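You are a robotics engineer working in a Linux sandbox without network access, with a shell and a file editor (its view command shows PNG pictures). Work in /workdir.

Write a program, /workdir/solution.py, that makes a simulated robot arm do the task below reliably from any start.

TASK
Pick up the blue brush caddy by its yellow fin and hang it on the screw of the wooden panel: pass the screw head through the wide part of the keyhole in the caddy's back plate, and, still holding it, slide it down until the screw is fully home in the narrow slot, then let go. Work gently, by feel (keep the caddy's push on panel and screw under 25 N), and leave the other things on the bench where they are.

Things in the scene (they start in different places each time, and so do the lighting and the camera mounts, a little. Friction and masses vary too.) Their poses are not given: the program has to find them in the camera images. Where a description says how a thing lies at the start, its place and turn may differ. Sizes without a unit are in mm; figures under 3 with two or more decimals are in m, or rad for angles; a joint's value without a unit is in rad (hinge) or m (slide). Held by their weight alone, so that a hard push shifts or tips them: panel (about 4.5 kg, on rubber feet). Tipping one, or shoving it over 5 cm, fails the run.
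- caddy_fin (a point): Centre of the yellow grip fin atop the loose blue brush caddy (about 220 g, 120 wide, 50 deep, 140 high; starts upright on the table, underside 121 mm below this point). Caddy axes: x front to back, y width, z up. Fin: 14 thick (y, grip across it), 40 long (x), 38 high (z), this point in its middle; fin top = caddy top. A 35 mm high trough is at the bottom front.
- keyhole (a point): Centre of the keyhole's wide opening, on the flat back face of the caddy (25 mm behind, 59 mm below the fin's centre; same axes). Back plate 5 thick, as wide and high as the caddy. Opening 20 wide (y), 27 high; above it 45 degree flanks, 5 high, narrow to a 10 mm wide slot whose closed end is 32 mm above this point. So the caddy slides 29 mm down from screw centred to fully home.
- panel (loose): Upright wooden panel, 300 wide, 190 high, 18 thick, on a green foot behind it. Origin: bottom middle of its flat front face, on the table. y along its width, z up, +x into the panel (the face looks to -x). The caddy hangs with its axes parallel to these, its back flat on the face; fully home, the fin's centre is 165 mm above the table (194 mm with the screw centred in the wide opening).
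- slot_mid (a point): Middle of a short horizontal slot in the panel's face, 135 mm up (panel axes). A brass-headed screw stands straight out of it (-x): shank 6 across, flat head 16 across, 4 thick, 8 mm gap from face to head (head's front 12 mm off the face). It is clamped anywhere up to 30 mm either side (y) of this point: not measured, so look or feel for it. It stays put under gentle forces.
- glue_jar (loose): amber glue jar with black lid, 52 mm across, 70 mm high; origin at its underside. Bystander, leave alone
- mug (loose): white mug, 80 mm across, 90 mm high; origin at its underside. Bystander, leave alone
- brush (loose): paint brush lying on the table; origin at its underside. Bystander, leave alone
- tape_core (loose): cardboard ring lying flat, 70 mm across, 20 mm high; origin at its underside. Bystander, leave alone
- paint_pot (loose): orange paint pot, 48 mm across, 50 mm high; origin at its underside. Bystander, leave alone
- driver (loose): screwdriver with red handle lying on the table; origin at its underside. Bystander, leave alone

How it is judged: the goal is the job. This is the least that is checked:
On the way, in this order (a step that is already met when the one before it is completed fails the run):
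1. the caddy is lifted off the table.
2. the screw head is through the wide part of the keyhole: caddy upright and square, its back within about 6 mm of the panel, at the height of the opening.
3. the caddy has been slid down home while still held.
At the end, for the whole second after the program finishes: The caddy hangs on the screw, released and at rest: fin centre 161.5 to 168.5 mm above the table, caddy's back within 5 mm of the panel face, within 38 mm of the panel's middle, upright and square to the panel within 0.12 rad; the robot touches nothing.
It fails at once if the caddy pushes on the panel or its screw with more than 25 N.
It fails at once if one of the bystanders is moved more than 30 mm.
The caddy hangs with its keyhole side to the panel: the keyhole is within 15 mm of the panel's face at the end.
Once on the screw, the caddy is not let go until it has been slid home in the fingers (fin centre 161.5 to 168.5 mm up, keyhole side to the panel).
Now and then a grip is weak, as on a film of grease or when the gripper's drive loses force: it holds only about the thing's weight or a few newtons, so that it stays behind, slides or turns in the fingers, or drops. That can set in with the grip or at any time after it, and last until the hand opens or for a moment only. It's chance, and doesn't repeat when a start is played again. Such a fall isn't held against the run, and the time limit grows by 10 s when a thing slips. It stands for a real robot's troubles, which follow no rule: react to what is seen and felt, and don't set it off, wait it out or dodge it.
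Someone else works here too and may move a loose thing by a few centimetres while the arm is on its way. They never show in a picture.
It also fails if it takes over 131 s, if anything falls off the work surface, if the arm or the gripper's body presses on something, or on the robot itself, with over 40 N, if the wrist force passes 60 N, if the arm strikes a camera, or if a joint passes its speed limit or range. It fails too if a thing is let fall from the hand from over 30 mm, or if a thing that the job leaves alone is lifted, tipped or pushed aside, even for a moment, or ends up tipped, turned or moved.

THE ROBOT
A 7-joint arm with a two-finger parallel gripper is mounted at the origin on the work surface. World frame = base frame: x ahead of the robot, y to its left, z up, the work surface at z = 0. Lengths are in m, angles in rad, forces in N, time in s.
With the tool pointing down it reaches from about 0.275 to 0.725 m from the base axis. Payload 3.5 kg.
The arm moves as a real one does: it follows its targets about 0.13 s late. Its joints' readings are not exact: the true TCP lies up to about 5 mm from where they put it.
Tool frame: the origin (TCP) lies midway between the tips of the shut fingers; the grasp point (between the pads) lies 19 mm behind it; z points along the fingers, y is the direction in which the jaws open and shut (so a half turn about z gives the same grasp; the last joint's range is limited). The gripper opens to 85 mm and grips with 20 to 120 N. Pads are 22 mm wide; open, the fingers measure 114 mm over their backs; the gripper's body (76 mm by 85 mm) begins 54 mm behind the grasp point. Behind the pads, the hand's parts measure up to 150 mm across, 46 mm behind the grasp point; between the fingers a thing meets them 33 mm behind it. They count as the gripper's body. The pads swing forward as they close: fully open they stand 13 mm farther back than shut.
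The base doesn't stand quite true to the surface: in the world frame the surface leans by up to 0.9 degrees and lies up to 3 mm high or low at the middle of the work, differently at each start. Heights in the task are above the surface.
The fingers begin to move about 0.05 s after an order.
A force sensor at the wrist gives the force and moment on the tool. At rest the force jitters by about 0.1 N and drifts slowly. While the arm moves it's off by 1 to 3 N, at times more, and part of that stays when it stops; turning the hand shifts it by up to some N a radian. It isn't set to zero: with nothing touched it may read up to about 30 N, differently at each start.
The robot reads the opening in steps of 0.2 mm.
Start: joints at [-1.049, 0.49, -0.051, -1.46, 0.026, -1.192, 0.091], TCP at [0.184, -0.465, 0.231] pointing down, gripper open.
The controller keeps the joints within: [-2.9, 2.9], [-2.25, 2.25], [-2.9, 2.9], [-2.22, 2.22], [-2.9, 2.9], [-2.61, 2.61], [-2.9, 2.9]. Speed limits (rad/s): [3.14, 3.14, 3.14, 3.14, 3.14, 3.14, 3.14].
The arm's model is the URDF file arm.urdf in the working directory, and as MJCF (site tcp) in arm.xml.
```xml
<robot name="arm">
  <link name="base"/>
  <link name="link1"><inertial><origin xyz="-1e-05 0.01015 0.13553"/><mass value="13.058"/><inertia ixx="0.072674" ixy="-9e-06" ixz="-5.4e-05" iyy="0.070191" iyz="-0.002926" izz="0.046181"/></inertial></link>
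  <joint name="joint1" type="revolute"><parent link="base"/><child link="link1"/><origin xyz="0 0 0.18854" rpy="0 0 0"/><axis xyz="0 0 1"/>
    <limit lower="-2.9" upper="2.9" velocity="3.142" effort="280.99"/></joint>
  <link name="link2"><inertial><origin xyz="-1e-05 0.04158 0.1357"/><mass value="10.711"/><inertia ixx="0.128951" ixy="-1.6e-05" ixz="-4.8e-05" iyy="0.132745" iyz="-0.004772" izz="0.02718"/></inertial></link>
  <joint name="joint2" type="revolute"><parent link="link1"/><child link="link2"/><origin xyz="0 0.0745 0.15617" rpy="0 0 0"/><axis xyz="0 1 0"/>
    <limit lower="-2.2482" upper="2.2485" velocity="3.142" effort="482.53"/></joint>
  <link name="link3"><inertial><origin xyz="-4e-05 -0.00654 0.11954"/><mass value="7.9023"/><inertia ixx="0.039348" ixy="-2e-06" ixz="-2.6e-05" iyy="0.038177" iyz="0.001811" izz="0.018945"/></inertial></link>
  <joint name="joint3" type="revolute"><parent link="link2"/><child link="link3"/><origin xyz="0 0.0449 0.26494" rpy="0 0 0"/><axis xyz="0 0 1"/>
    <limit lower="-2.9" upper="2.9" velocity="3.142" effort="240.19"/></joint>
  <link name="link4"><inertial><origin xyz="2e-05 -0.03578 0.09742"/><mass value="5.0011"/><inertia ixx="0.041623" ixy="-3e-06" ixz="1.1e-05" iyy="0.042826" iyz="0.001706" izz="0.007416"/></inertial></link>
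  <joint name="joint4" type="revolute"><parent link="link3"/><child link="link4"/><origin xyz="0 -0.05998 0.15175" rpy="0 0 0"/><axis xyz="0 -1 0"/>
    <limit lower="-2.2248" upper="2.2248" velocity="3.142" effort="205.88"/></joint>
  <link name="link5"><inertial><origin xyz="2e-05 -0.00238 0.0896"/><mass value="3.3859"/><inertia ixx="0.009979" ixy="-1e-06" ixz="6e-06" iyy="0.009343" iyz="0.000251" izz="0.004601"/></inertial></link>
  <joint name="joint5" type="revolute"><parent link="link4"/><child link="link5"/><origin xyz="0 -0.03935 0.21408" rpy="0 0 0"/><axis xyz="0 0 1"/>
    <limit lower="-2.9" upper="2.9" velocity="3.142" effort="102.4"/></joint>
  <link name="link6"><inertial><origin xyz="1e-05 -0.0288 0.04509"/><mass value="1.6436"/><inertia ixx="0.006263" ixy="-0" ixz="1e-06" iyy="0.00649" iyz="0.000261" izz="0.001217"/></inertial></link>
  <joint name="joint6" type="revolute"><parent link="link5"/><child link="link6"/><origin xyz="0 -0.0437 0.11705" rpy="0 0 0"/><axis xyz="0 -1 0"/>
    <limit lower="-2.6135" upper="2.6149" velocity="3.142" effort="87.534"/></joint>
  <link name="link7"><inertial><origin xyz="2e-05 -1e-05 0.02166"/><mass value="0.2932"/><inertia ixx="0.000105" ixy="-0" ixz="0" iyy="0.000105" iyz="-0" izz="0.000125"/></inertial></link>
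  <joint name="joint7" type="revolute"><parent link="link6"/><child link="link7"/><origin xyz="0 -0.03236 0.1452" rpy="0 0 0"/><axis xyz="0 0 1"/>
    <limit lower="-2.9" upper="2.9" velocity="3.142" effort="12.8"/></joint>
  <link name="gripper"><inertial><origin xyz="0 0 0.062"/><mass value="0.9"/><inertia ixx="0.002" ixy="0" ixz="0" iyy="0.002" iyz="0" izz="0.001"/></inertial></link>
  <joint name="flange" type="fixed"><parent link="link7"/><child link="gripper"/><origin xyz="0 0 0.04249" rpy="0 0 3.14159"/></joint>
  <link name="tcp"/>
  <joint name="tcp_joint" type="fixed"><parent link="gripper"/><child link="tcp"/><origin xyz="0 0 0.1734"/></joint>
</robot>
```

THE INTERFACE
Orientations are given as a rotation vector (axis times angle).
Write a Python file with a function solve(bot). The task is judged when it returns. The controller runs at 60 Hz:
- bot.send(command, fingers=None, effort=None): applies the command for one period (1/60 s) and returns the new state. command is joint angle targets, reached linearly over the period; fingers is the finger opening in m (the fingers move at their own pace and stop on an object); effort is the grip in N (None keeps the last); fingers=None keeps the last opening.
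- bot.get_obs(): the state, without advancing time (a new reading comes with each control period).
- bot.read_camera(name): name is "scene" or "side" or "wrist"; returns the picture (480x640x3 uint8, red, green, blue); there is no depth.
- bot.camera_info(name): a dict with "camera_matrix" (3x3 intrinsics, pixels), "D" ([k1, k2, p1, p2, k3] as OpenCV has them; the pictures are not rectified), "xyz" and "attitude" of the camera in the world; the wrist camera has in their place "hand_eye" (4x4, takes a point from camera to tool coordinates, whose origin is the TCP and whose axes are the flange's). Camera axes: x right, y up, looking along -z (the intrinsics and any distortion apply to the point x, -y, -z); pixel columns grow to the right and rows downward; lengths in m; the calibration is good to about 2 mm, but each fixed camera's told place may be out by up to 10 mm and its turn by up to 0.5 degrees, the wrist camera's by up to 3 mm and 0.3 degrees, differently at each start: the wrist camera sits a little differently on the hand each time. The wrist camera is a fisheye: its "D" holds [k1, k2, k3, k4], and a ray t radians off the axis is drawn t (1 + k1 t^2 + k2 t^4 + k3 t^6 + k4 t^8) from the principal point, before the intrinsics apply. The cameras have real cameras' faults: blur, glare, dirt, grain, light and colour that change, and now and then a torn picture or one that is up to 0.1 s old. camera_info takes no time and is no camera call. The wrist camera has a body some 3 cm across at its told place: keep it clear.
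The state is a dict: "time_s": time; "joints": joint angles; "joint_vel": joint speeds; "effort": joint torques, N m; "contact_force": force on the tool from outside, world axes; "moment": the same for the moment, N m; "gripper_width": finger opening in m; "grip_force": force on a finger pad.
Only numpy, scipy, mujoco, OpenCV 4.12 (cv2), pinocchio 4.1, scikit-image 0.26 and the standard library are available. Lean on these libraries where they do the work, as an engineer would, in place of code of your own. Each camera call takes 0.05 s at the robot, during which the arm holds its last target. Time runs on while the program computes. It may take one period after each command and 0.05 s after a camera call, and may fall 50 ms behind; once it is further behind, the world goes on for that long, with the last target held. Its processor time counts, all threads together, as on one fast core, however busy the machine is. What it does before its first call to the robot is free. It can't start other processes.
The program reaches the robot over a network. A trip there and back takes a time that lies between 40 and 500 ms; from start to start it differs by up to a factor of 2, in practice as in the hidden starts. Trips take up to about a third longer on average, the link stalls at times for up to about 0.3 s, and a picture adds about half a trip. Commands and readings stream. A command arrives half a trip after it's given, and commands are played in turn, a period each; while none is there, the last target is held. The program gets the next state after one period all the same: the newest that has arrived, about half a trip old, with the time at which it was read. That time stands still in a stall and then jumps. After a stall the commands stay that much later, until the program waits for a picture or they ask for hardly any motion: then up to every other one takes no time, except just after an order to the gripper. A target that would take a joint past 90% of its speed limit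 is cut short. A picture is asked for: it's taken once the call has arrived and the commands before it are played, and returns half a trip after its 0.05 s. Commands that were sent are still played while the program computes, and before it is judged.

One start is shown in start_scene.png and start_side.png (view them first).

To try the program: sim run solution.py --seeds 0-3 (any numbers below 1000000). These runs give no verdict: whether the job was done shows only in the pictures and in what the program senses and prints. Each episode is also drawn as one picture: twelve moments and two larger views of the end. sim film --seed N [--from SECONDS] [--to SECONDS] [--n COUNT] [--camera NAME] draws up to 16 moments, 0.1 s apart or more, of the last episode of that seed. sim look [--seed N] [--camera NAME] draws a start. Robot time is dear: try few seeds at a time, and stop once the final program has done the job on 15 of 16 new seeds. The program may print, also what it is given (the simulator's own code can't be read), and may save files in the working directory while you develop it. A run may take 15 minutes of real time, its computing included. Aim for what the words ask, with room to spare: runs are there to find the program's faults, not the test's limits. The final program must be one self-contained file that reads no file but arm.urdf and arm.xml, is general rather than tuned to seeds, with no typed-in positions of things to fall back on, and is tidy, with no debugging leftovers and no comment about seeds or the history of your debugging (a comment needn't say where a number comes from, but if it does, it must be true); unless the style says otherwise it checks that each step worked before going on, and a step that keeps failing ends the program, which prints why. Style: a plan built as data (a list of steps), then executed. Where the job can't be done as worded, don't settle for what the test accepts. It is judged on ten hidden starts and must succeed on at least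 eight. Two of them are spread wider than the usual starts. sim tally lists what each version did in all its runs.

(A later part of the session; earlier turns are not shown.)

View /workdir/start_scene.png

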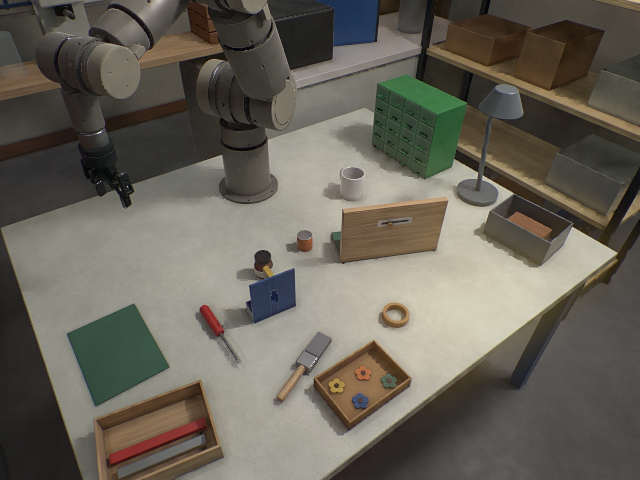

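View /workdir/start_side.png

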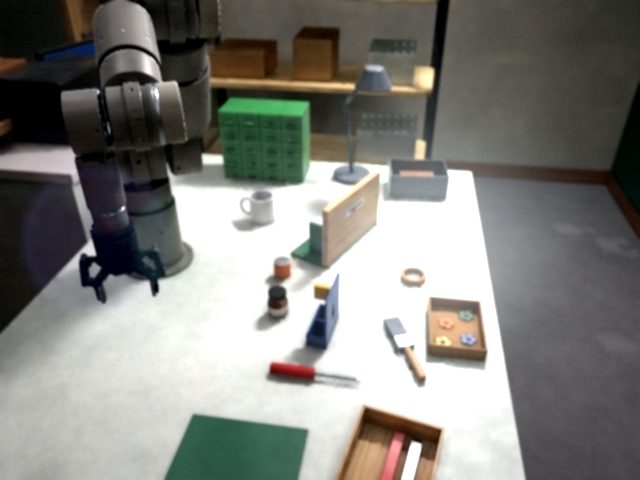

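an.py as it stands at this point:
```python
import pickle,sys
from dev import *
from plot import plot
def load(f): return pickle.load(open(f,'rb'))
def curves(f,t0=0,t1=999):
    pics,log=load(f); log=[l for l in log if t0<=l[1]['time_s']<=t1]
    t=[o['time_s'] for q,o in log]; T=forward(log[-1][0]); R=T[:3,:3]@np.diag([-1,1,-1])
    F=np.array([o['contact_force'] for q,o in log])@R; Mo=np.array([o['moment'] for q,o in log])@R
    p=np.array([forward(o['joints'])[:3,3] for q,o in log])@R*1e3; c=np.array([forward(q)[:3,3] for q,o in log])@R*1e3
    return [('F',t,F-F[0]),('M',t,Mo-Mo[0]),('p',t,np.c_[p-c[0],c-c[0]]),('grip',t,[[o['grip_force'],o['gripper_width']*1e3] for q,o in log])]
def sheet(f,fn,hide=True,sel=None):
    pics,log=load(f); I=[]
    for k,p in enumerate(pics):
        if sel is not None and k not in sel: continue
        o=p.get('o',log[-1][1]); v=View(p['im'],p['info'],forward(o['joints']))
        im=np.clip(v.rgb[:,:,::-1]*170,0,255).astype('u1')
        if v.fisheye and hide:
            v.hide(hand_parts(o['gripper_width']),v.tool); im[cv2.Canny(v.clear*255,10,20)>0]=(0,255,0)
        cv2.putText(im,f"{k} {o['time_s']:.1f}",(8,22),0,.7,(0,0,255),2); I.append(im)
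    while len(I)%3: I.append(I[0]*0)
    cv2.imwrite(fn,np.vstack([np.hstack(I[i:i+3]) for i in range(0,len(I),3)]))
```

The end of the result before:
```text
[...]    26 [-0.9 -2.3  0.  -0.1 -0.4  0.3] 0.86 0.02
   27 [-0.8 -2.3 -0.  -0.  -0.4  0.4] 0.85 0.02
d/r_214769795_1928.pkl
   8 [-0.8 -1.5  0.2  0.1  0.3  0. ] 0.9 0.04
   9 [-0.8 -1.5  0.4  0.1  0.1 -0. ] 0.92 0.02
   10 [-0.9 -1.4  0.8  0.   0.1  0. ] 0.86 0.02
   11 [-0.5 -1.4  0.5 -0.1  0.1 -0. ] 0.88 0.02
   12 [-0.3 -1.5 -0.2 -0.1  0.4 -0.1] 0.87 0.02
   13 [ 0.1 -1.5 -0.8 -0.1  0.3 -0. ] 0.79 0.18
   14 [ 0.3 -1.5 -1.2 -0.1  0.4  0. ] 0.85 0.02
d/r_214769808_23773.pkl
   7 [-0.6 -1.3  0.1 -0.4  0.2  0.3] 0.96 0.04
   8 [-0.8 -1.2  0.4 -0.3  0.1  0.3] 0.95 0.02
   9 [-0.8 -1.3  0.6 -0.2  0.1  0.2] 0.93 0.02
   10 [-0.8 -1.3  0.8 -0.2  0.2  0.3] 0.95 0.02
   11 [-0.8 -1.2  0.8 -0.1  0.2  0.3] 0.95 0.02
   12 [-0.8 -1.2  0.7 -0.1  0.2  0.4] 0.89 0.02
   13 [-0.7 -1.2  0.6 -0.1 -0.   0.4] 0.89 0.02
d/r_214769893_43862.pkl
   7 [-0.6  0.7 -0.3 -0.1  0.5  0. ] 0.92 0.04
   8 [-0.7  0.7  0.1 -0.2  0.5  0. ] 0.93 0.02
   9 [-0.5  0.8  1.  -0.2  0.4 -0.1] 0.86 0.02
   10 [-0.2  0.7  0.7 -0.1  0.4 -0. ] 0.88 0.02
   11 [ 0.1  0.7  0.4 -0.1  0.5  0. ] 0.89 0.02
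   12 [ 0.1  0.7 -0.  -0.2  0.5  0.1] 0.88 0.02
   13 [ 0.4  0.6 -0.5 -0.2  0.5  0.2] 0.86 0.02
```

```bash
cd /workdir; mkdir -p old; mv d/r_* old/; time sim run dev.py --seeds 9-14 > o1.txt; grep -v "held caddy" o1.txt
```

```text
seed 9: ran (42.13 s, 2.25 s of it while the program computed)
  peaks (forces smoothed over 0.04 s; joint_speed as a share of its limit): {'wrist_N': 4.81, 'joint_speed': 0.52}; upsets: ['caddy was moved 22 mm at 15.4 s']
  printed:
    d/r_215108950_43990.pkl
       0.0 panel [492.9 318.9 133.1   0.8   0.6 159.8] 0.87 0
       0.0 caddy [ 558.7 -100.9  120.9    0.2   -0.  -145.7] 0.93 0
       0.0 grip 0.00 0.00 [ 0.6  0.7  0.  -1.  -0.  -1.4  1. ]
       6.2 panel [500.6 312.5 130.6   0.3  -0.8 158. ] 0.65 0
       8.8 panel [500.1 312.2 130.6   0.4  -0.5 158.3] 0.48 0
       9.9 panel [500.2 312.9 130.6   0.4  -0.5 158.5] 0.59 0
       9.9 outline [500.9 311.3 131.7   0.    0.  158.2] 0 0
       9.9 plate [502.2 307.5 135.3   0.    0.  157.8] 0.92 0
       9.9 screw [12.5 12.6] [3.5 5.1]
       14.2 caddy [ 562.6 -111.1  116.4    0.4   -0.3 -146. ] 1.0 0
       16.7 caddy [ 543.2 -121.7  120.3    0.3   -0.  -146. ] 0.92 0
       18.7 caddy [ 544.1 -121.5  121.1    0.3   -0.2 -145.9] 0.9 0
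       22.7 caddy [ 543.5 -121.6  120.1    0.2   -0.2 -146.1] 0.9 0
       35.0 panel [501.2 308.1 134.4   0.5  -0.7 158.1] 0.46 78
       36.0 panel [501.2 308.1 134.5   0.5  -0.8 158.1] 0.46 78
    36.0 s: could not line up the keyhole: the panel cannot be made out
       37.2 panel [501.3 308.2 134.7   0.4  -0.7 158.2] 0.44 78
       38.3 panel [453.4 329.5 134.6   0.7  -0.4 134.6] 0.51 78
    38.3 s: could not line up the keyhole: the panel cannot be made out
       39.3 panel [501.2 307.9 134.1   0.5  -0.7 158.1] 0.46 78
       40.3 panel [501.1 307.9 134.3   0.5  -0.7 158. ] 0.46 78
    40.3 s: could not line up the keyhole: the panel cannot be made out
    Stopping: 'line up the keyhole' failed 3 times.
seed 10: ran (9.63 s, 1.03 s of it while the program computed)
  peaks (forces smoothed over 0.04 s; joint_speed as a share of its limit): {'wrist_N': 0.06, 'joint_speed': 0.0}
  printed:
    d/r_215109057_28816.pkl
       0.0 panel [599.1 200.  132.    0.    0.6 136.8] 1.0 0
       0.0 caddy [0. 0. 0. 0. 0. 0.] 0.0 0
       0.0 caddy [0. 0. 0. 0. 0. 0.] 0.0 0
       0.0 caddy [ 322.7 -721.8  120.7   -0.1    0.  -176.2] 0.19 0
    0.0 s: could not survey the bench: the caddy cannot be made out
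       0.0 panel [599.1 200.  131.9   0.    0.6 136.8] 1.0 0
       0.0 caddy [0. 0. 0. 0. 0. 0.] 0.0 0
       0.0 caddy [0. 0. 0. 0. 0. 0.] 0.0 0
       0.0 caddy [ 575.9 -125.4  121.9   -0.     0.2    6. ] 0.23 0
    0.0 s: could not survey the bench: the caddy cannot be made out
       0.0 panel [599.1 200.  131.9   0.    0.6 136.8] 1.0 0
       0.0 caddy [0. 0. 0. 0. 0. 0.] 0.0 0
       0.0 caddy [0. 0. 0. 0. 0. 0.] 0.0 0
       0.0 caddy [ 577.3 -125.   120.7   -0.1    0.1  177.2] 0.17 0
    0.0 s: could not survey the bench: the caddy cannot be made out
    Stopping: 'survey the bench' failed 3 times.
seed 11: ran (60.64 s, 0.64 s of it while the program computed)
  peaks (forces smoothed over 0.04 s; joint_speed as a share of its limit): {'wrist_N': 10.94, 'joint_speed': 0.37}
  printed:
    d/r_215108952_66296.pkl
       0.0 panel [495.1  94.6 134.4   0.2  -0.2 133.1] 0.86 0
       0.0 caddy [ 474.7 -311.   119.9   -0.2    0.4  102.3] 0.92 0
       0.0 grip 0.00 0.00 [ 0.2  0.5  0.  -1.4  0.  -1.3  1.1]
       5.7 panel [499.  103.  132.2   0.1   0.1 132.2] 0.98 0
       8.0 panel [499.3 103.8 133.3   0.1   0.  132.5] 0.95 0
       8.0 outline [499.6 102.9 133.6   0.    0.  132.3] 0 0
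       8.0 plate [498.9 102.8 131.4   0.    0.  132.5] 0.75 0
       8.0 screw [-21.5 -21.6] [2.8 6. ]
       11.9 caddy [ 477.9 -301.7  114.2   -0.1    0.5  101.9] 0.95 0
       14.2 caddy [ 478.3 -302.1  118.4   -0.1    0.9  101.9] 0.91 0
       18.1 caddy [ 478.5 -302.   117.6   -0.     0.6  101.7] 0.9 0
       29.4 panel [498.9 103.8 132.2   0.2  -0.  132.3] 0.97 78
       31.7 panel [499.  103.7 132.1   0.2   0.1 132.4] 0.95 78
       33.9 panel [498.9 103.7 131.8   0.2   0.1 132.3] 0.95 78
       REMEASURE [ 0.9 -0.7  0.1  0.   0.  -3.3] first [ 0.7 -0.7  0.   0.   0.  -3.7]
       36.2 panel [498.9 103.7 131.8   0.3   0.  132.3] 0.97 78
       44.2 pass True gap 0.1 F [-3.3 -0.1  0.5]
       55.6 slide True left -1.8 F [-0.7  1.3 10. ]
       59.0 caddy [531.5  99.1 159.2  -0.1  -0.  132.4] 0.94 0
       59.0 final [ 0.2  0.1 -2.2 -2.6 -0.8 -2.4]
    59.0 s: the caddy hangs on the screw.
seed 12: ran (59.2 s, 1.09 s of it while the program computed)
  peaks (forces smoothed over 0.04 s; joint_speed as a share of its limit): {'wrist_N': 10.03, 'joint_speed': 0.58}
  printed:
    d/r_215109078_35524.pkl
       0.0 panel [608.9 247.7 128.8   0.4   1.3 138.7] 0.94 0
       0.0 caddy [ 497.3 -240.2  120.6    0.3   -0.9 -102.8] 0.89 0
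       0.0 grip 0.00 0.00 [ 0.4  1.   0.  -0.6 -0.  -1.6  1.1]
       5.8 panel [600.9 254.6 131.5  -0.5   1.2 137.4] 0.83 0
       7.8 panel [603.5 254.1 129.    0.    0.  137.6] 0.92 0
       7.8 outline [601.5 255.2 131.9   0.    0.  137.6] 0 0
       7.8 plate [603.2 251.1 140.9   0.    0.  137.2] 0.69 0
       7.8 screw [-9.7 -9.7] [4.6 6.8]
       12.7 caddy [ 484.3 -240.7  124.9    0.6   -0.4 -103.2] 0.9 0
       14.8 caddy [ 485.6 -240.   127.5    0.6   -2.  -103.8] 0.63 0
       18.4 caddy [ 485.5 -240.3  125.7    0.6   -1.  -103.4] 0.88 0
       31.0 panel [599.3 250.6 134.5  -0.2   0.2 135.8] 0.96 78
       33.2 panel [602.7 253.5 139.3  -0.1   0.1 137.4] 0.95 78
       35.0 panel [607.6 259.5 143.7  -0.1   0.3 139.9] 0.85 78
       REMEASURE [ 3.2 -7.8 -0.   0.   0.  38.9] first [  2.5   3.    0.    0.    0.  -24.4]
       37.0 panel [599.1 250.5 134.7  -0.1   0.2 136. ] 0.96 78
       44.0 pass True gap -2.0 F [-3.6 -0.3  0.4]
       54.5 slide True left -4.9 F [-3.6  1.6  9.5]
       57.6 caddy [626.9 243.7 167.1   0.1   0.6 137.6] 0.86 0
       57.6 final [ 2.6 -1.  -3.8  2.5 10.4  6.7]
    57.6 s: the caddy hangs on the screw.
seed 13: ran (56.3 s, 1.39 s of it while the program computed)
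  peaks (forces smoothed over 0.04 s; joint_speed as a share of its limit): {'wrist_N': 9.41, 'joint_speed': 0.56}; upsets: ['caddy was moved 32 mm at 10.0 s']
  printed:
    d/r_215124188_21983.pkl
       0.0 panel [593.4 152.1 129.7   0.4   1.  141.3] 0.99 0
       0.0 caddy [ 634.3 -176.6  119.4   -0.    -0.2 -109.5] 0.95 0
       0.0 grip 0.00 0.00 [ 0.3  0.8  0.  -0.9 -0.  -1.5  1. ]
       5.2 panel [595.3 146.7 137.9   0.1  -0.5 140.5] 0.87 0
       7.3 panel [593.7 146.3 137.5  -0.   -0.5 140.2] 0.96 0
       7.3 outline [595.6 146.6 139.    0.    0.  140.4] 0 0
       7.3 plate [596.2 145.5 139.2   0.    0.  140.3] 0.96 0
       7.3 screw [-24.2 -25. ] [4.8 6.7]
       11.7 caddy [ 615.8 -209.7  118.7    0.2    0.9 -110.4] 0.93 0
       14.1 caddy [ 616.4 -209.7  120.4   -0.2    0.8 -110.3] 0.92 0
       17.4 caddy [ 616.2 -209.9  119.4   -0.2    0.6 -110.4] 0.9 0
       28.6 panel [592.4 144.1 134.6   0.2  -0.5 139.1] 1.0 78
       30.5 panel [595.6 146.8 138.5   0.3  -0.5 140.6] 0.86 78
       32.5 panel [595.3 146.9 138.2   0.2  -0.6 140.5] 0.88 78
       REMEASURE [ 1.1 -0.7 -0.1  0.   0.   3.7] first [  2.1   3.5   0.    0.    0.  -21.3]
       34.4 panel [594.5 146.  137.1   0.3  -0.7 140.1] 0.87 78
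       41.2 pass True gap -1.5 F [-2.9 -0.2  0.1]
       51.5 slide True left -4.0 F [ 1.2  0.6 10.8]
       54.6 caddy [632.1 148.2 167.6  -0.3  -2.8 140.4] 0.66 0
       54.6 final [ -0.9  -0.2  -1.6  -5.  -49.3   1.3]
    54.6 s: the caddy hangs on the screw.
seed 14: ran (109.81 s, 2.09 s of it while the program computed)
  peaks (forces smoothed over 0.04 s; joint_speed as a share of its limit): {'wrist_N': 10.11, 'joint_speed': 0.56}
  printed:
    d/r_215154943_54824.pkl
       0.0 panel [508.9 297.8 133.1   0.5   1.  162.7] 0.96 0
       0.0 caddy [ 609.1 -214.5  121.6   -0.3   -0.6   19.8] 1.0 0
       0.0 grip 0.00 0.00 [ 0.6  0.7  0.  -1.  -0.  -1.4  0.9]
       5.5 panel [514.3 286.5 128.2  -0.    1.1 160.8] 0.93 0
       7.6 panel [515.7 286.6 126.    0.    0.2 160.9] 0.93 0
       7.6 outline [514.1 286.7 128.2   0.    0.  160.8] 0 0
       7.6 plate [517.1 286.4 135.6   0.    0.  160.8] 0.86 0
       7.6 screw [8.6 9.3] [4.5 7. ]
       11.6 caddy [ 615.  -225.9  124.    -0.4   -0.4   19.2] 0.8 0
       13.7 caddy [ 615.  -225.1  124.6   -0.7   -0.4   19.1] 0.86 0
       16.9 caddy [ 614.8 -224.6  125.4   -1.    -0.6   19. ] 0.87 0
       29.5 panel [516.5 286.8 125.9   0.1   0.1 160.9] 0.91 70
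       31.4 panel [516.9 287.  136.3   0.1  -0.  161. ] 0.98 70
       33.4 panel [516.7 286.8 135.8   0.2  -0.1 161. ] 0.96 70
       REMEASURE [ 0.6 -0.4  0.1  0.   0.   2.3] first [ 0.6 -0.2  0.   0.   0.   1.4]
       35.2 panel [514.1 283.3 131.2   0.1   0.1 159.6] 0.96 70
       42.0 pass True gap 4.9 F [ 0.1 -0.3 -0.5]
       49.9 slide True left 13.1 F [-0.1 -0.1 -0.2]
    49.9 s: could not slide it home: the caddy did not come to rest at home but 13 mm from it
    57.3 s: could not line up the keyhole: the caddy has moved in the fingers
       67.1 caddy [ 615.6 -225.5  123.4   -0.6   -0.3   19.5] 0.86 0
       69.3 caddy [ 615.6 -225.7  122.2   -0.5   -0.2   19.6] 0.86 0
       71.3 caddy [ 614.6 -225.2  124.8   -0.7   -0.5   19.2] 0.86 0
       74.6 caddy [ 615.  -224.6  125.1   -0.9   -0.4   19.1] 0.91 0
       87.7 panel [516.6 287.  125.7   0.1   0.1 161. ] 0.91 78
       89.6 panel [514.1 283.1 131.    0.1   0.1 159.6] 0.96 78
       96.0 pass True gap -0.2 F [-1.9 -0.2 -0.2]
       105.3 slide True left -2.8 F [-0.5  1.1 10.2]
       108.2 caddy [538.3 270.  164.3  -0.1  -0.  161.1] 0.98 0
       108.2 final [-0.4 -0.6 -1.3 -1.3 -0.7  4.3]
    108.2 s: the caddy hangs on the screw.
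seed 9 drawn, picture: /workdir/pics/film_17_9.png
seed 11 drawn, picture: /workdir/pics/film_17_11.png
seed 12 drawn, picture: /workdir/pics/film_17_12.png
seed 13 drawn, picture: /workdir/pics/film_17_13.png
seed 14 drawn, picture: /workdir/pics/film_17_14.png
6 run

real	2m38.404s
user	0m0.025s
sys	0m0.006s
```

```bash
cd /workdir; sed -n '/^seed 14: /,$p' o1.txt | head -45; python -c "
from an import *
sheet('d/r_215108950_43990.pkl','m0.png',sel=[0,2,4,12,13,14]); sheet('d/r_215109057_28816.pkl','m1.png',sel=[0,3,7])
cv2.imwrite('m0.png',np.vstack([cv2.imread('m0.png'),cv2.imread('m1.png')]))
plot(curves('d/r_215154943_54824.pkl',16,67),'m1.png')
sheet('d/r_215154943_54824.pkl','m2.png',sel=range(7,19))"
```

View /workdir/m0.png

View /workdir/m1.png

View /workdir/m2.png

```text
seed 14: ran (109.81 s, 2.09 s of it while the program computed)
  peaks (forces smoothed over 0.04 s; joint_speed as a share of its limit): {'wrist_N': 10.11, 'joint_speed': 0.56}
  printed:
    d/r_215154943_54824.pkl
       0.0 panel [508.9 297.8 133.1   0.5   1.  162.7] 0.96 0
       0.0 caddy [ 609.1 -214.5  121.6   -0.3   -0.6   19.8] 1.0 0
       0.0 grip 0.00 0.00 [ 0.6  0.7  0.  -1.  -0.  -1.4  0.9]
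       5.5 panel [514.3 286.5 128.2  -0.    1.1 160.8] 0.93 0
       7.6 panel [515.7 286.6 126.    0.    0.2 160.9] 0.93 0
       7.6 outline [514.1 286.7 128.2   0.    0.  160.8] 0 0
       7.6 plate [517.1 286.4 135.6   0.    0.  160.8] 0.86 0
       7.6 screw [8.6 9.3] [4.5 7. ]
       11.6 caddy [ 615.  -225.9  124.    -0.4   -0.4   19.2] 0.8 0
       13.7 caddy [ 615.  -225.1  124.6   -0.7   -0.4   19.1] 0.86 0
       16.9 caddy [ 614.8 -224.6  125.4   -1.    -0.6   19. ] 0.87 0
       18.4 held caddy [ 0.3  0.2  2.  -0.3 -0.3 -0. ] 0.81 71
       20.0 held caddy [ 0.1  0.5  0.  -0.4 -0.3  0. ] 0.87 70
       24.8 held caddy [-0.2  0.5 -0.  -0.4 -0.3  0. ] 0.93 70
       29.5 held caddy [ 0.1  0.5 -0.4 -0.3 -0.2  0. ] 0.94 70
       29.5 panel [516.5 286.8 125.9   0.1   0.1 160.9] 0.91 70
       31.4 held caddy [ 0.2  0.4 -0.6 -0.3 -0.1 -0. ] 0.93 70
       31.4 panel [516.9 287.  136.3   0.1  -0.  161. ] 0.98 70
       33.4 held caddy [ 0.4  0.3 -0.8 -0.3 -0.1 -0. ] 0.93 70
       33.4 panel [516.7 286.8 135.8   0.2  -0.1 161. ] 0.96 70
       REMEASURE [ 0.6 -0.4  0.1  0.   0.   2.3] first [ 0.6 -0.2  0.   0.   0.   1.4]
       35.2 held caddy [ 0.5  0.4 -0.9 -0.3 -0.1 -0. ] 0.94 70
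       35.2 panel [514.1 283.3 131.2   0.1   0.1 159.6] 0.96 70
       42.0 held caddy [-3.2  0.2 -4.4 -0.2  4.9  0. ] 0.96 69
       42.0 pass True gap 4.9 F [ 0.1 -0.3 -0.5]
       49.9 held caddy [-2.4  0.1 -5.9 -0.2  2.4  0. ] 0.96 69
       49.9 slide True left 13.1 F [-0.1 -0.1 -0.2]
    49.9 s: could not slide it home: the caddy did not come to rest at home but 13 mm from it
       57.3 held caddy [-3.   0.2 -4.8 -0.2  2.3  0. ] 0.94 69
    57.3 s: could not line up the keyhole: the caddy has moved in the fingers
       67.1 caddy [ 615.6 -225.5  123.4   -0.6   -0.3   19.5] 0.86 0
       69.3 caddy [ 615.6 -225.7  122.2   -0.5   -0.2   19.6] 0.86 0
       71.3 caddy [ 614.6 -225.2  124.8   -0.7   -0.5   19.2] 0.86 0
       74.6 caddy [ 615.  -224.6  125.1   -0.9   -0.4   19.1] 0.91 0
       76.1 held caddy [ 0.4  0.1  0.3 -0.4 -0.3  0.1] 0.78 79
       77.9 held caddy [ 0.4  0.4 -0.4 -0.5 -0.2  0. ] 0.8 78
       83.0 held caddy [ 0.1  0.4 -0.3 -0.4 -0.2  0. ] 0.92 78
       87.7 held caddy [ 0.4  0.4 -0.7 -0.4 -0.1  0. ] 0.93 78
       87.7 panel [516.6 287.  125.7   0.1   0.1 161. ] 0.91 78
       89.6 held caddy [ 0.7  0.3 -0.9 -0.4 -0.1  0. ] 0.94 78
       89.6 panel [514.1 283.1 131.    0.1   0.1 159.6] 0.96 78
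Traceback (most recent call last):
  File "<string>", line 3, in <module>
    sheet('d/r_215108950_43990.pkl','m0.png',sel=[0,2,4,12,13,14]); sheet('d/r_215109057_28816.pkl','m1.png',sel=[0,3,7])
                                                                    ~~~~~^^^^^^^^^^^^^^^^^^^^^^^^^^^^^^^^^^^^^^^^^^^^^^^^
  File "/workdir/an.py", line 15, in sheet
    o=p.get('o',log[-1][1]); v=View(p['im'],p['info'],forward(o['joints']))
                ~~~^^^^
IndexError: list index out of range
```

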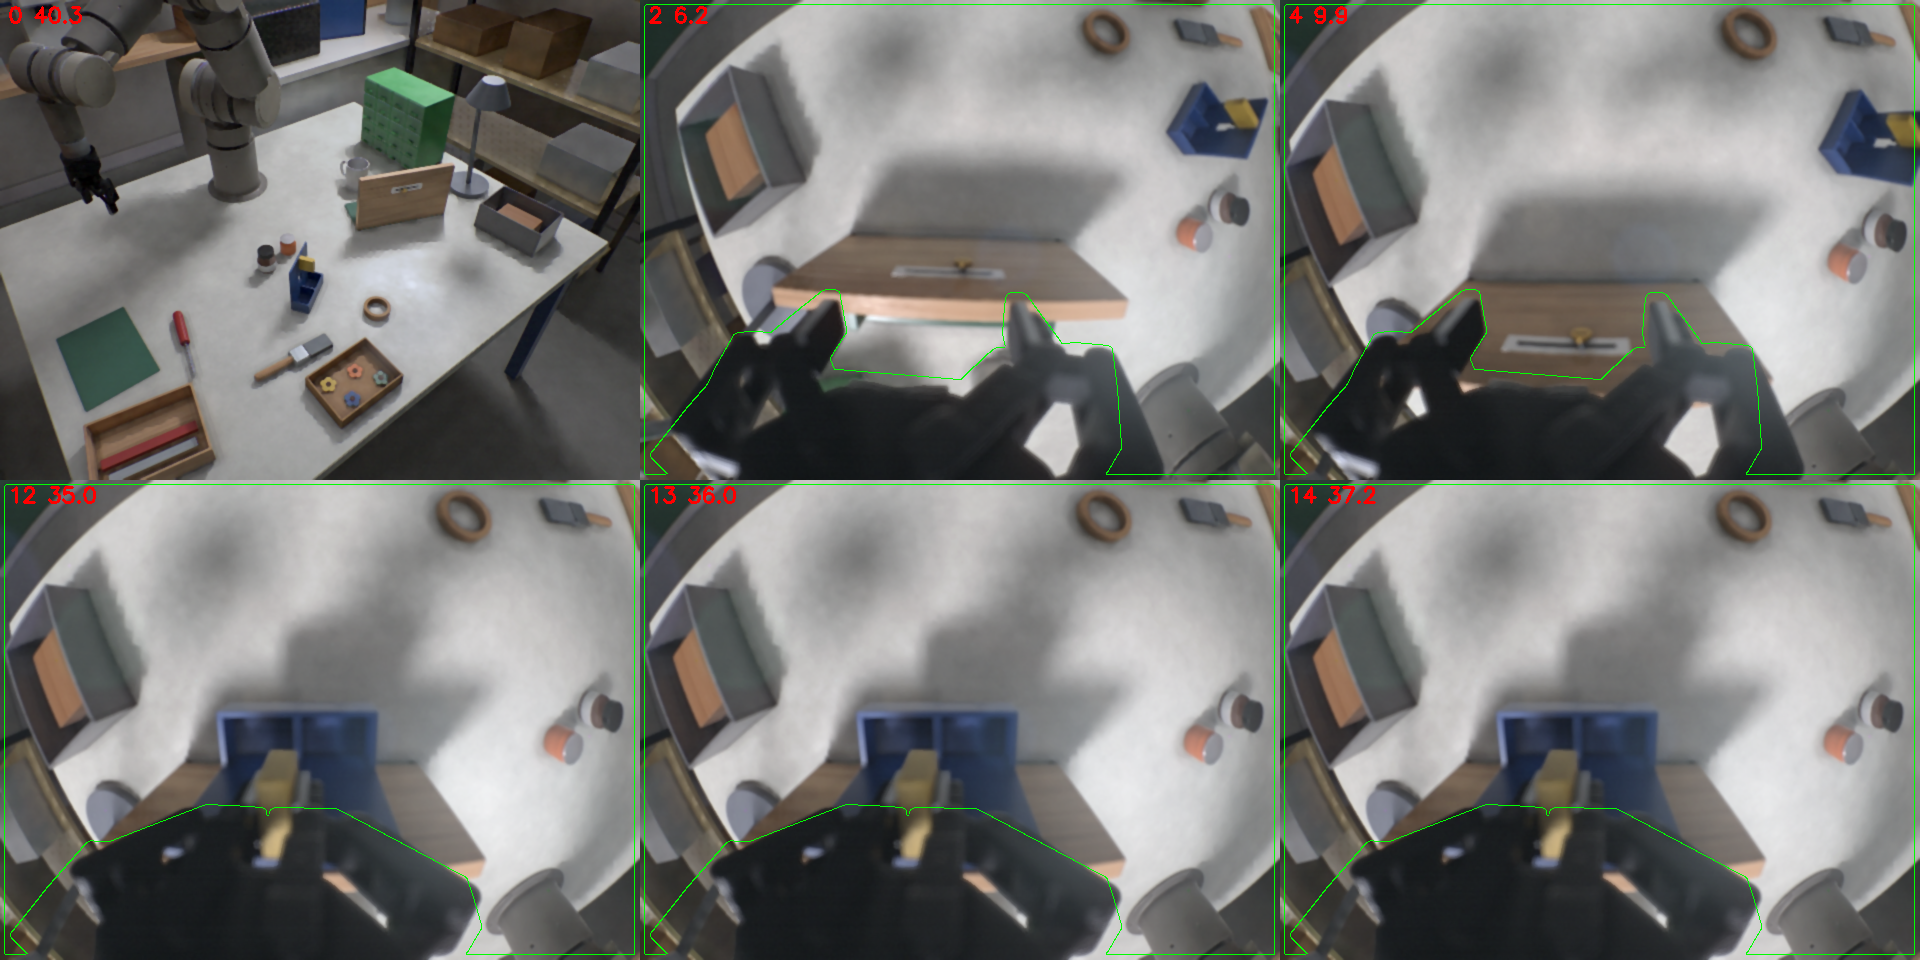

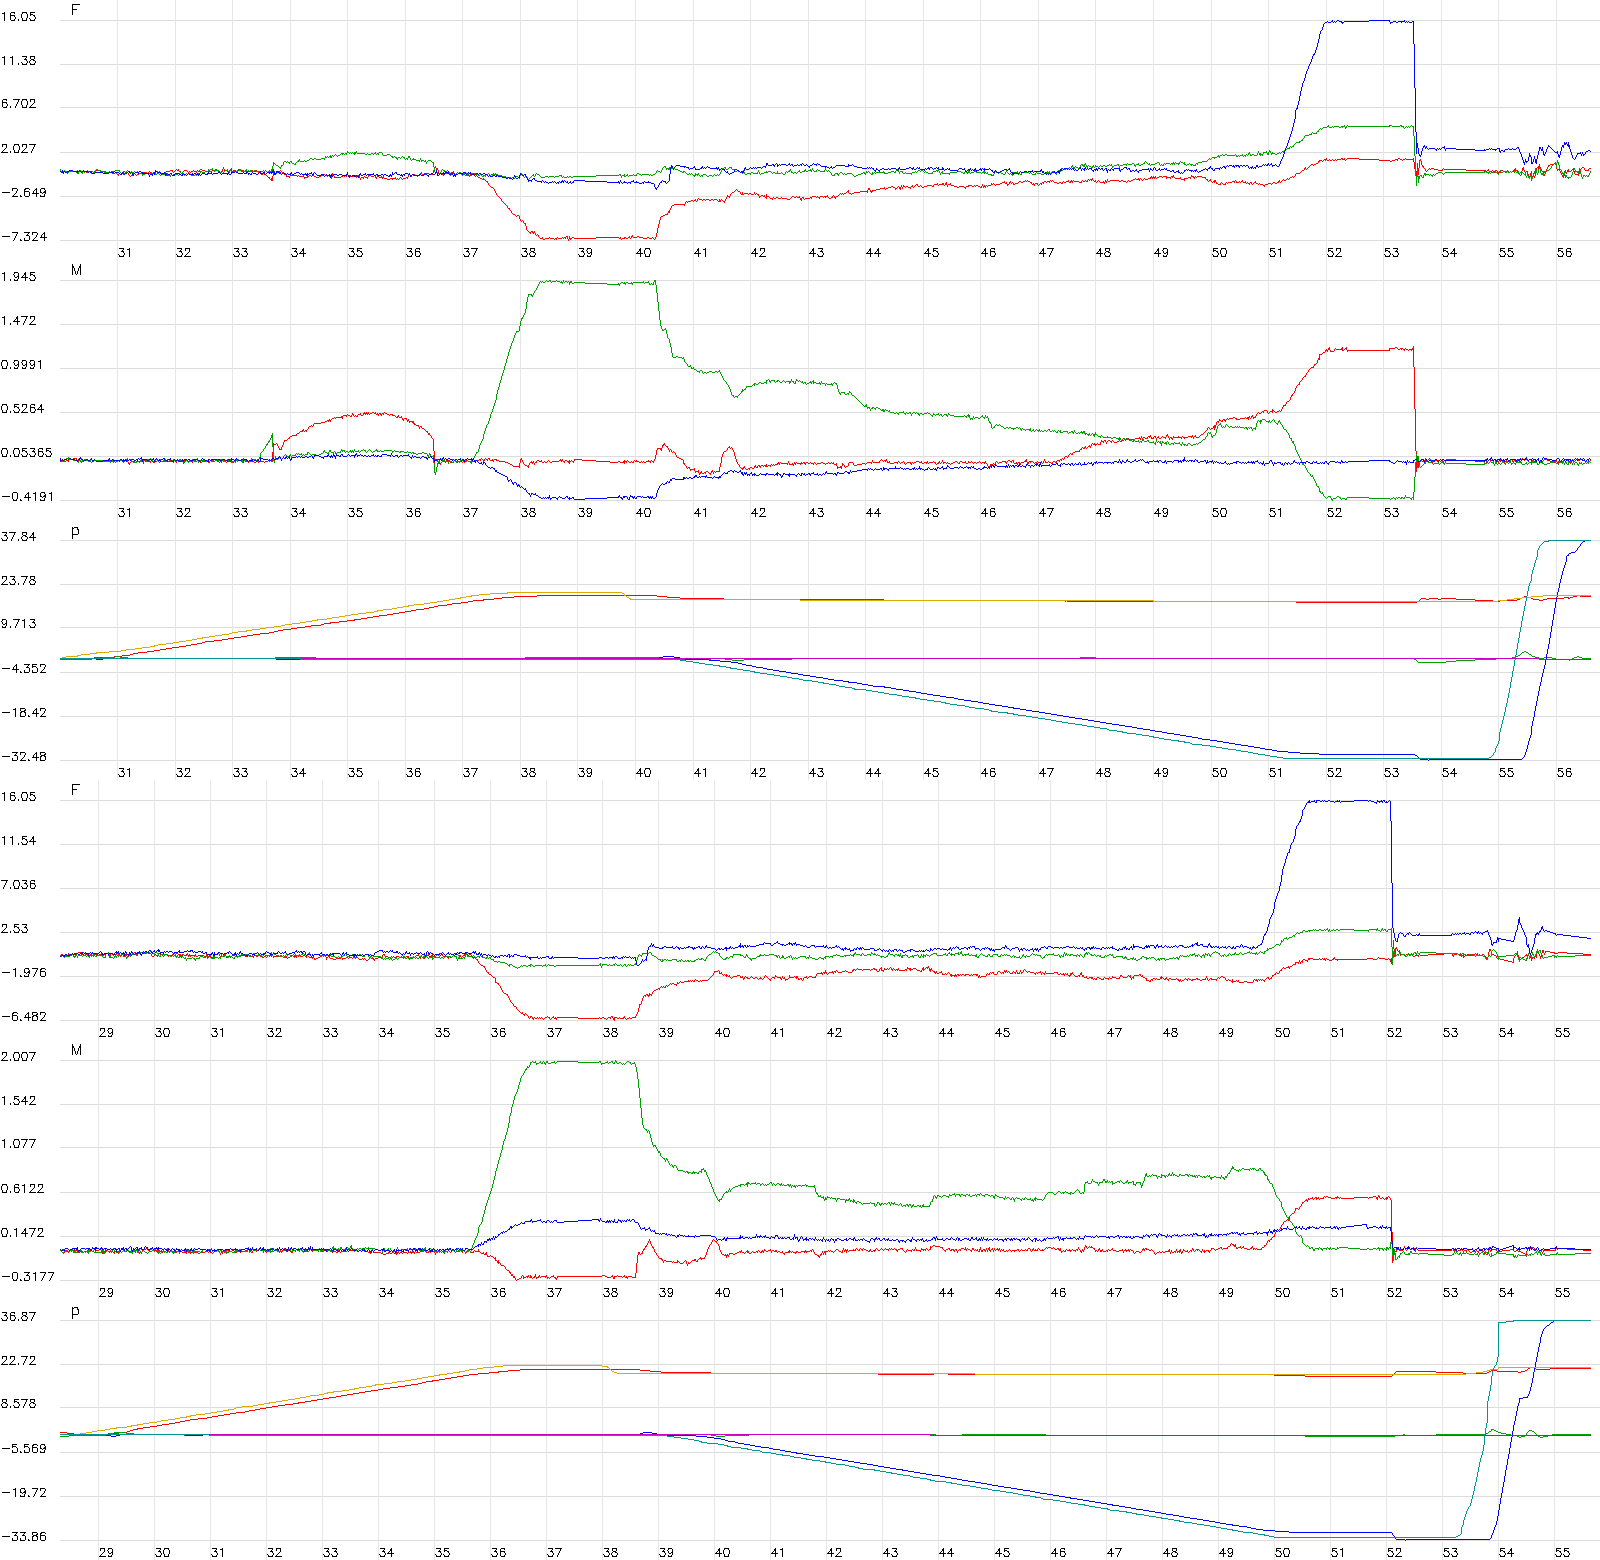

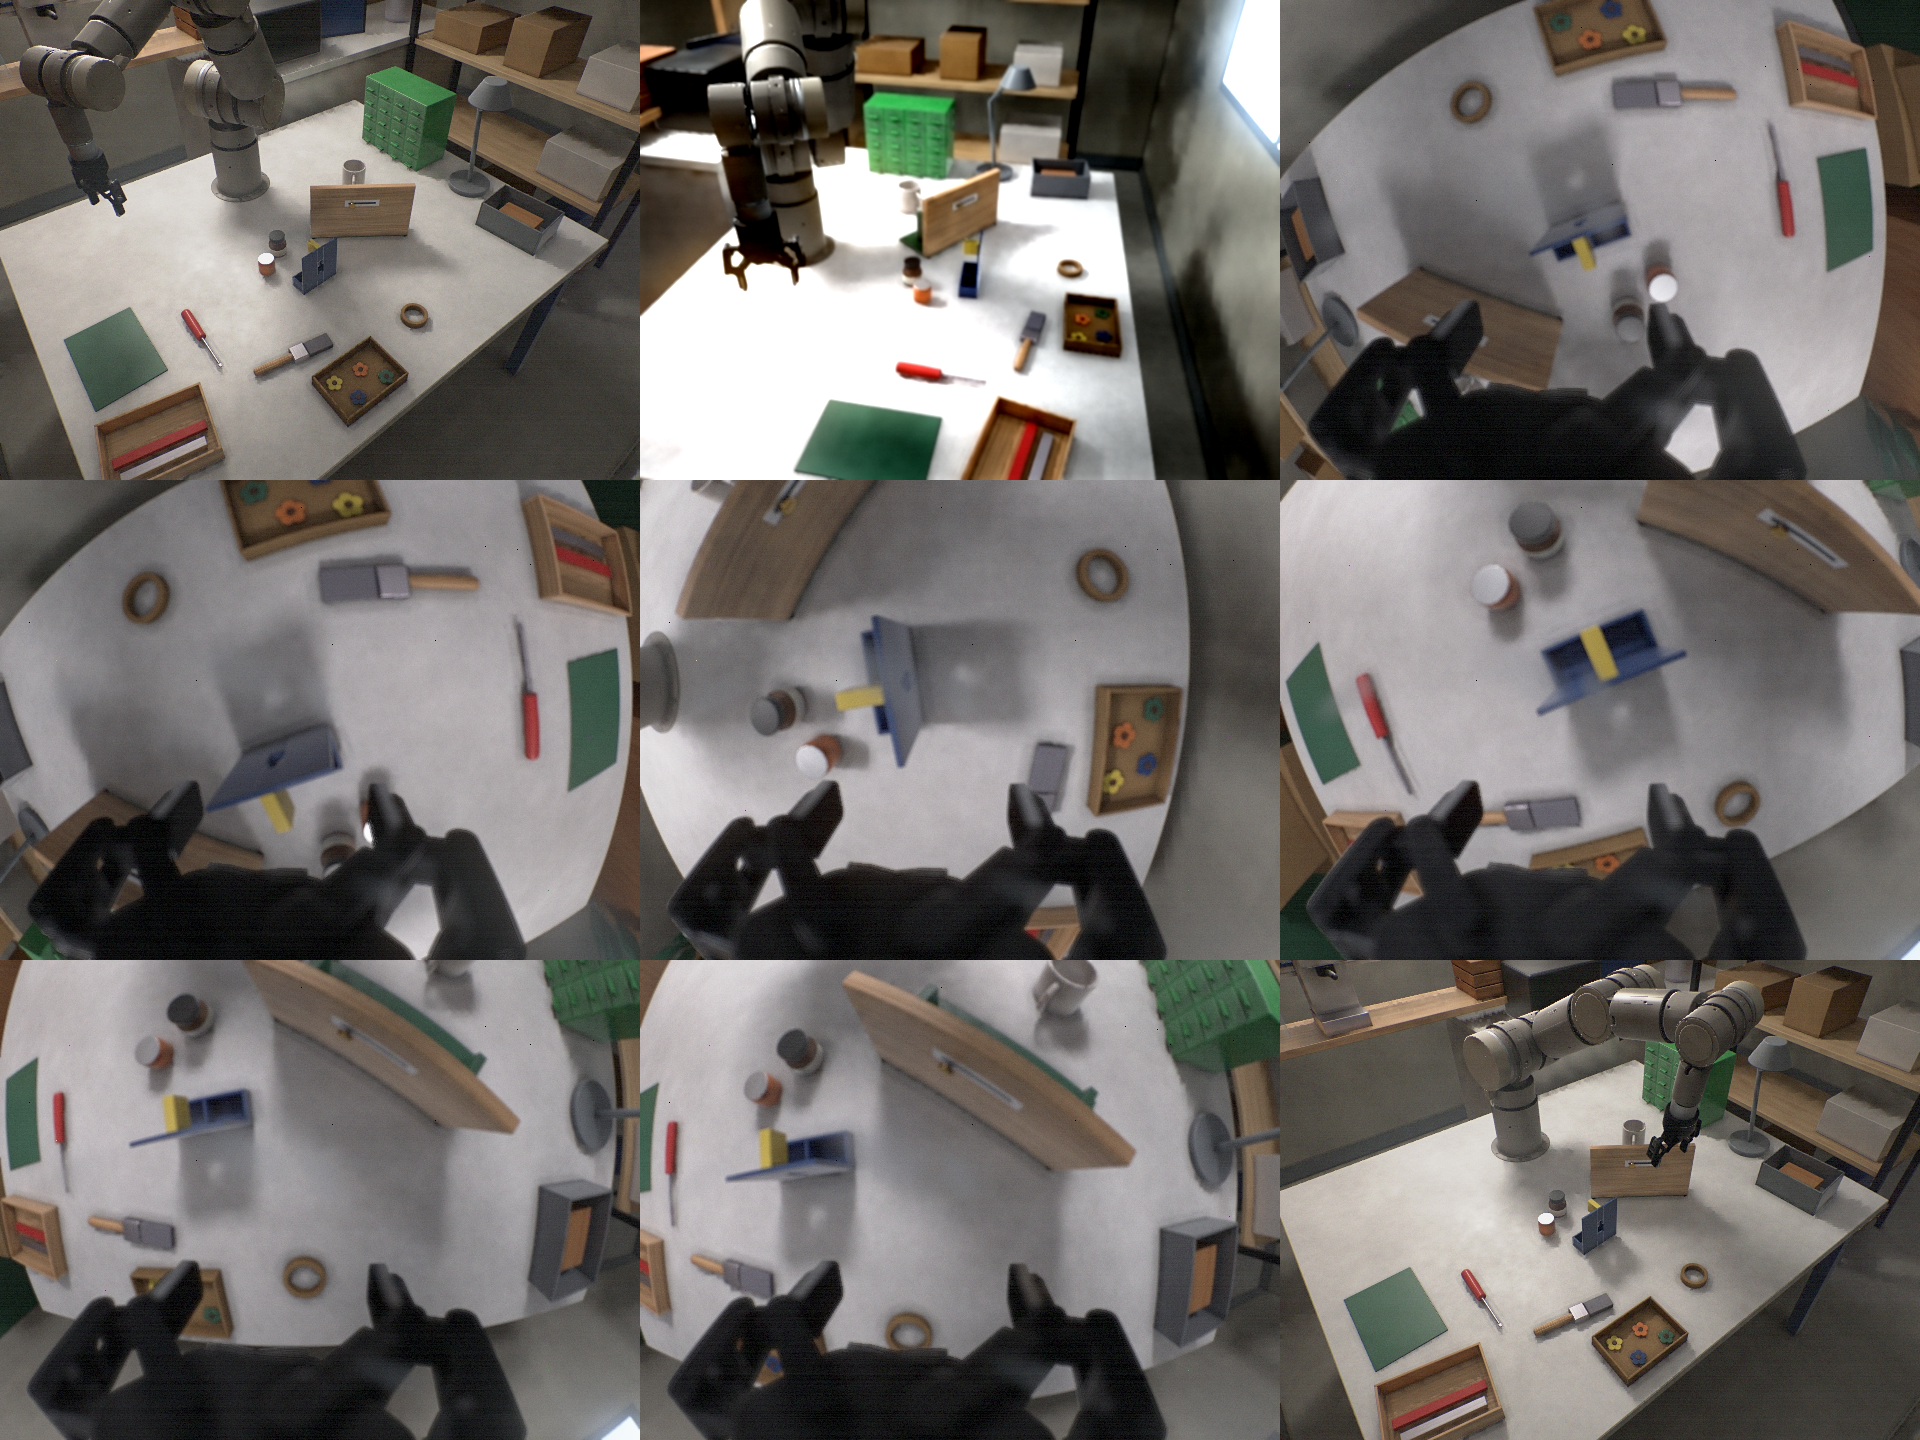

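```bash
cd /workdir; python - <<'E'
from an import *
pics,_=load('d/r_215109057_28816.pkl'); I=[]
for k in (0,3):
    v=View(pics[k]['im'],pics[k]['info']); I+= [np.clip(v.rgb[:,:,::-1]*170,0,255).astype('u1'),(np.dstack([v.share['blue'],v.share['yellow'],v.share['wood']])*255).astype('u1')]
pics,_=load('d/r_215108950_43990.pkl')
for k in (12,):
    v=View(pics[k]['im'],pics[k]['info'],np.eye(4)); I+= [np.clip(v.rgb[:,:,::-1]*170,0,255).astype('u1'),(np.dstack([v.share['blue'],v.share['yellow'],v.share['wood']])*255).astype('u1')]
cv2.imwrite('m0.png',np.hstack([np.vstack(I[i:i+2]) for i in (0,2,4)]))
plot(curves('d/r_215154943_54824.pkl',34,57),'m1.png')
E
```

View /workdir/m0.png

View /workdir/m1.png

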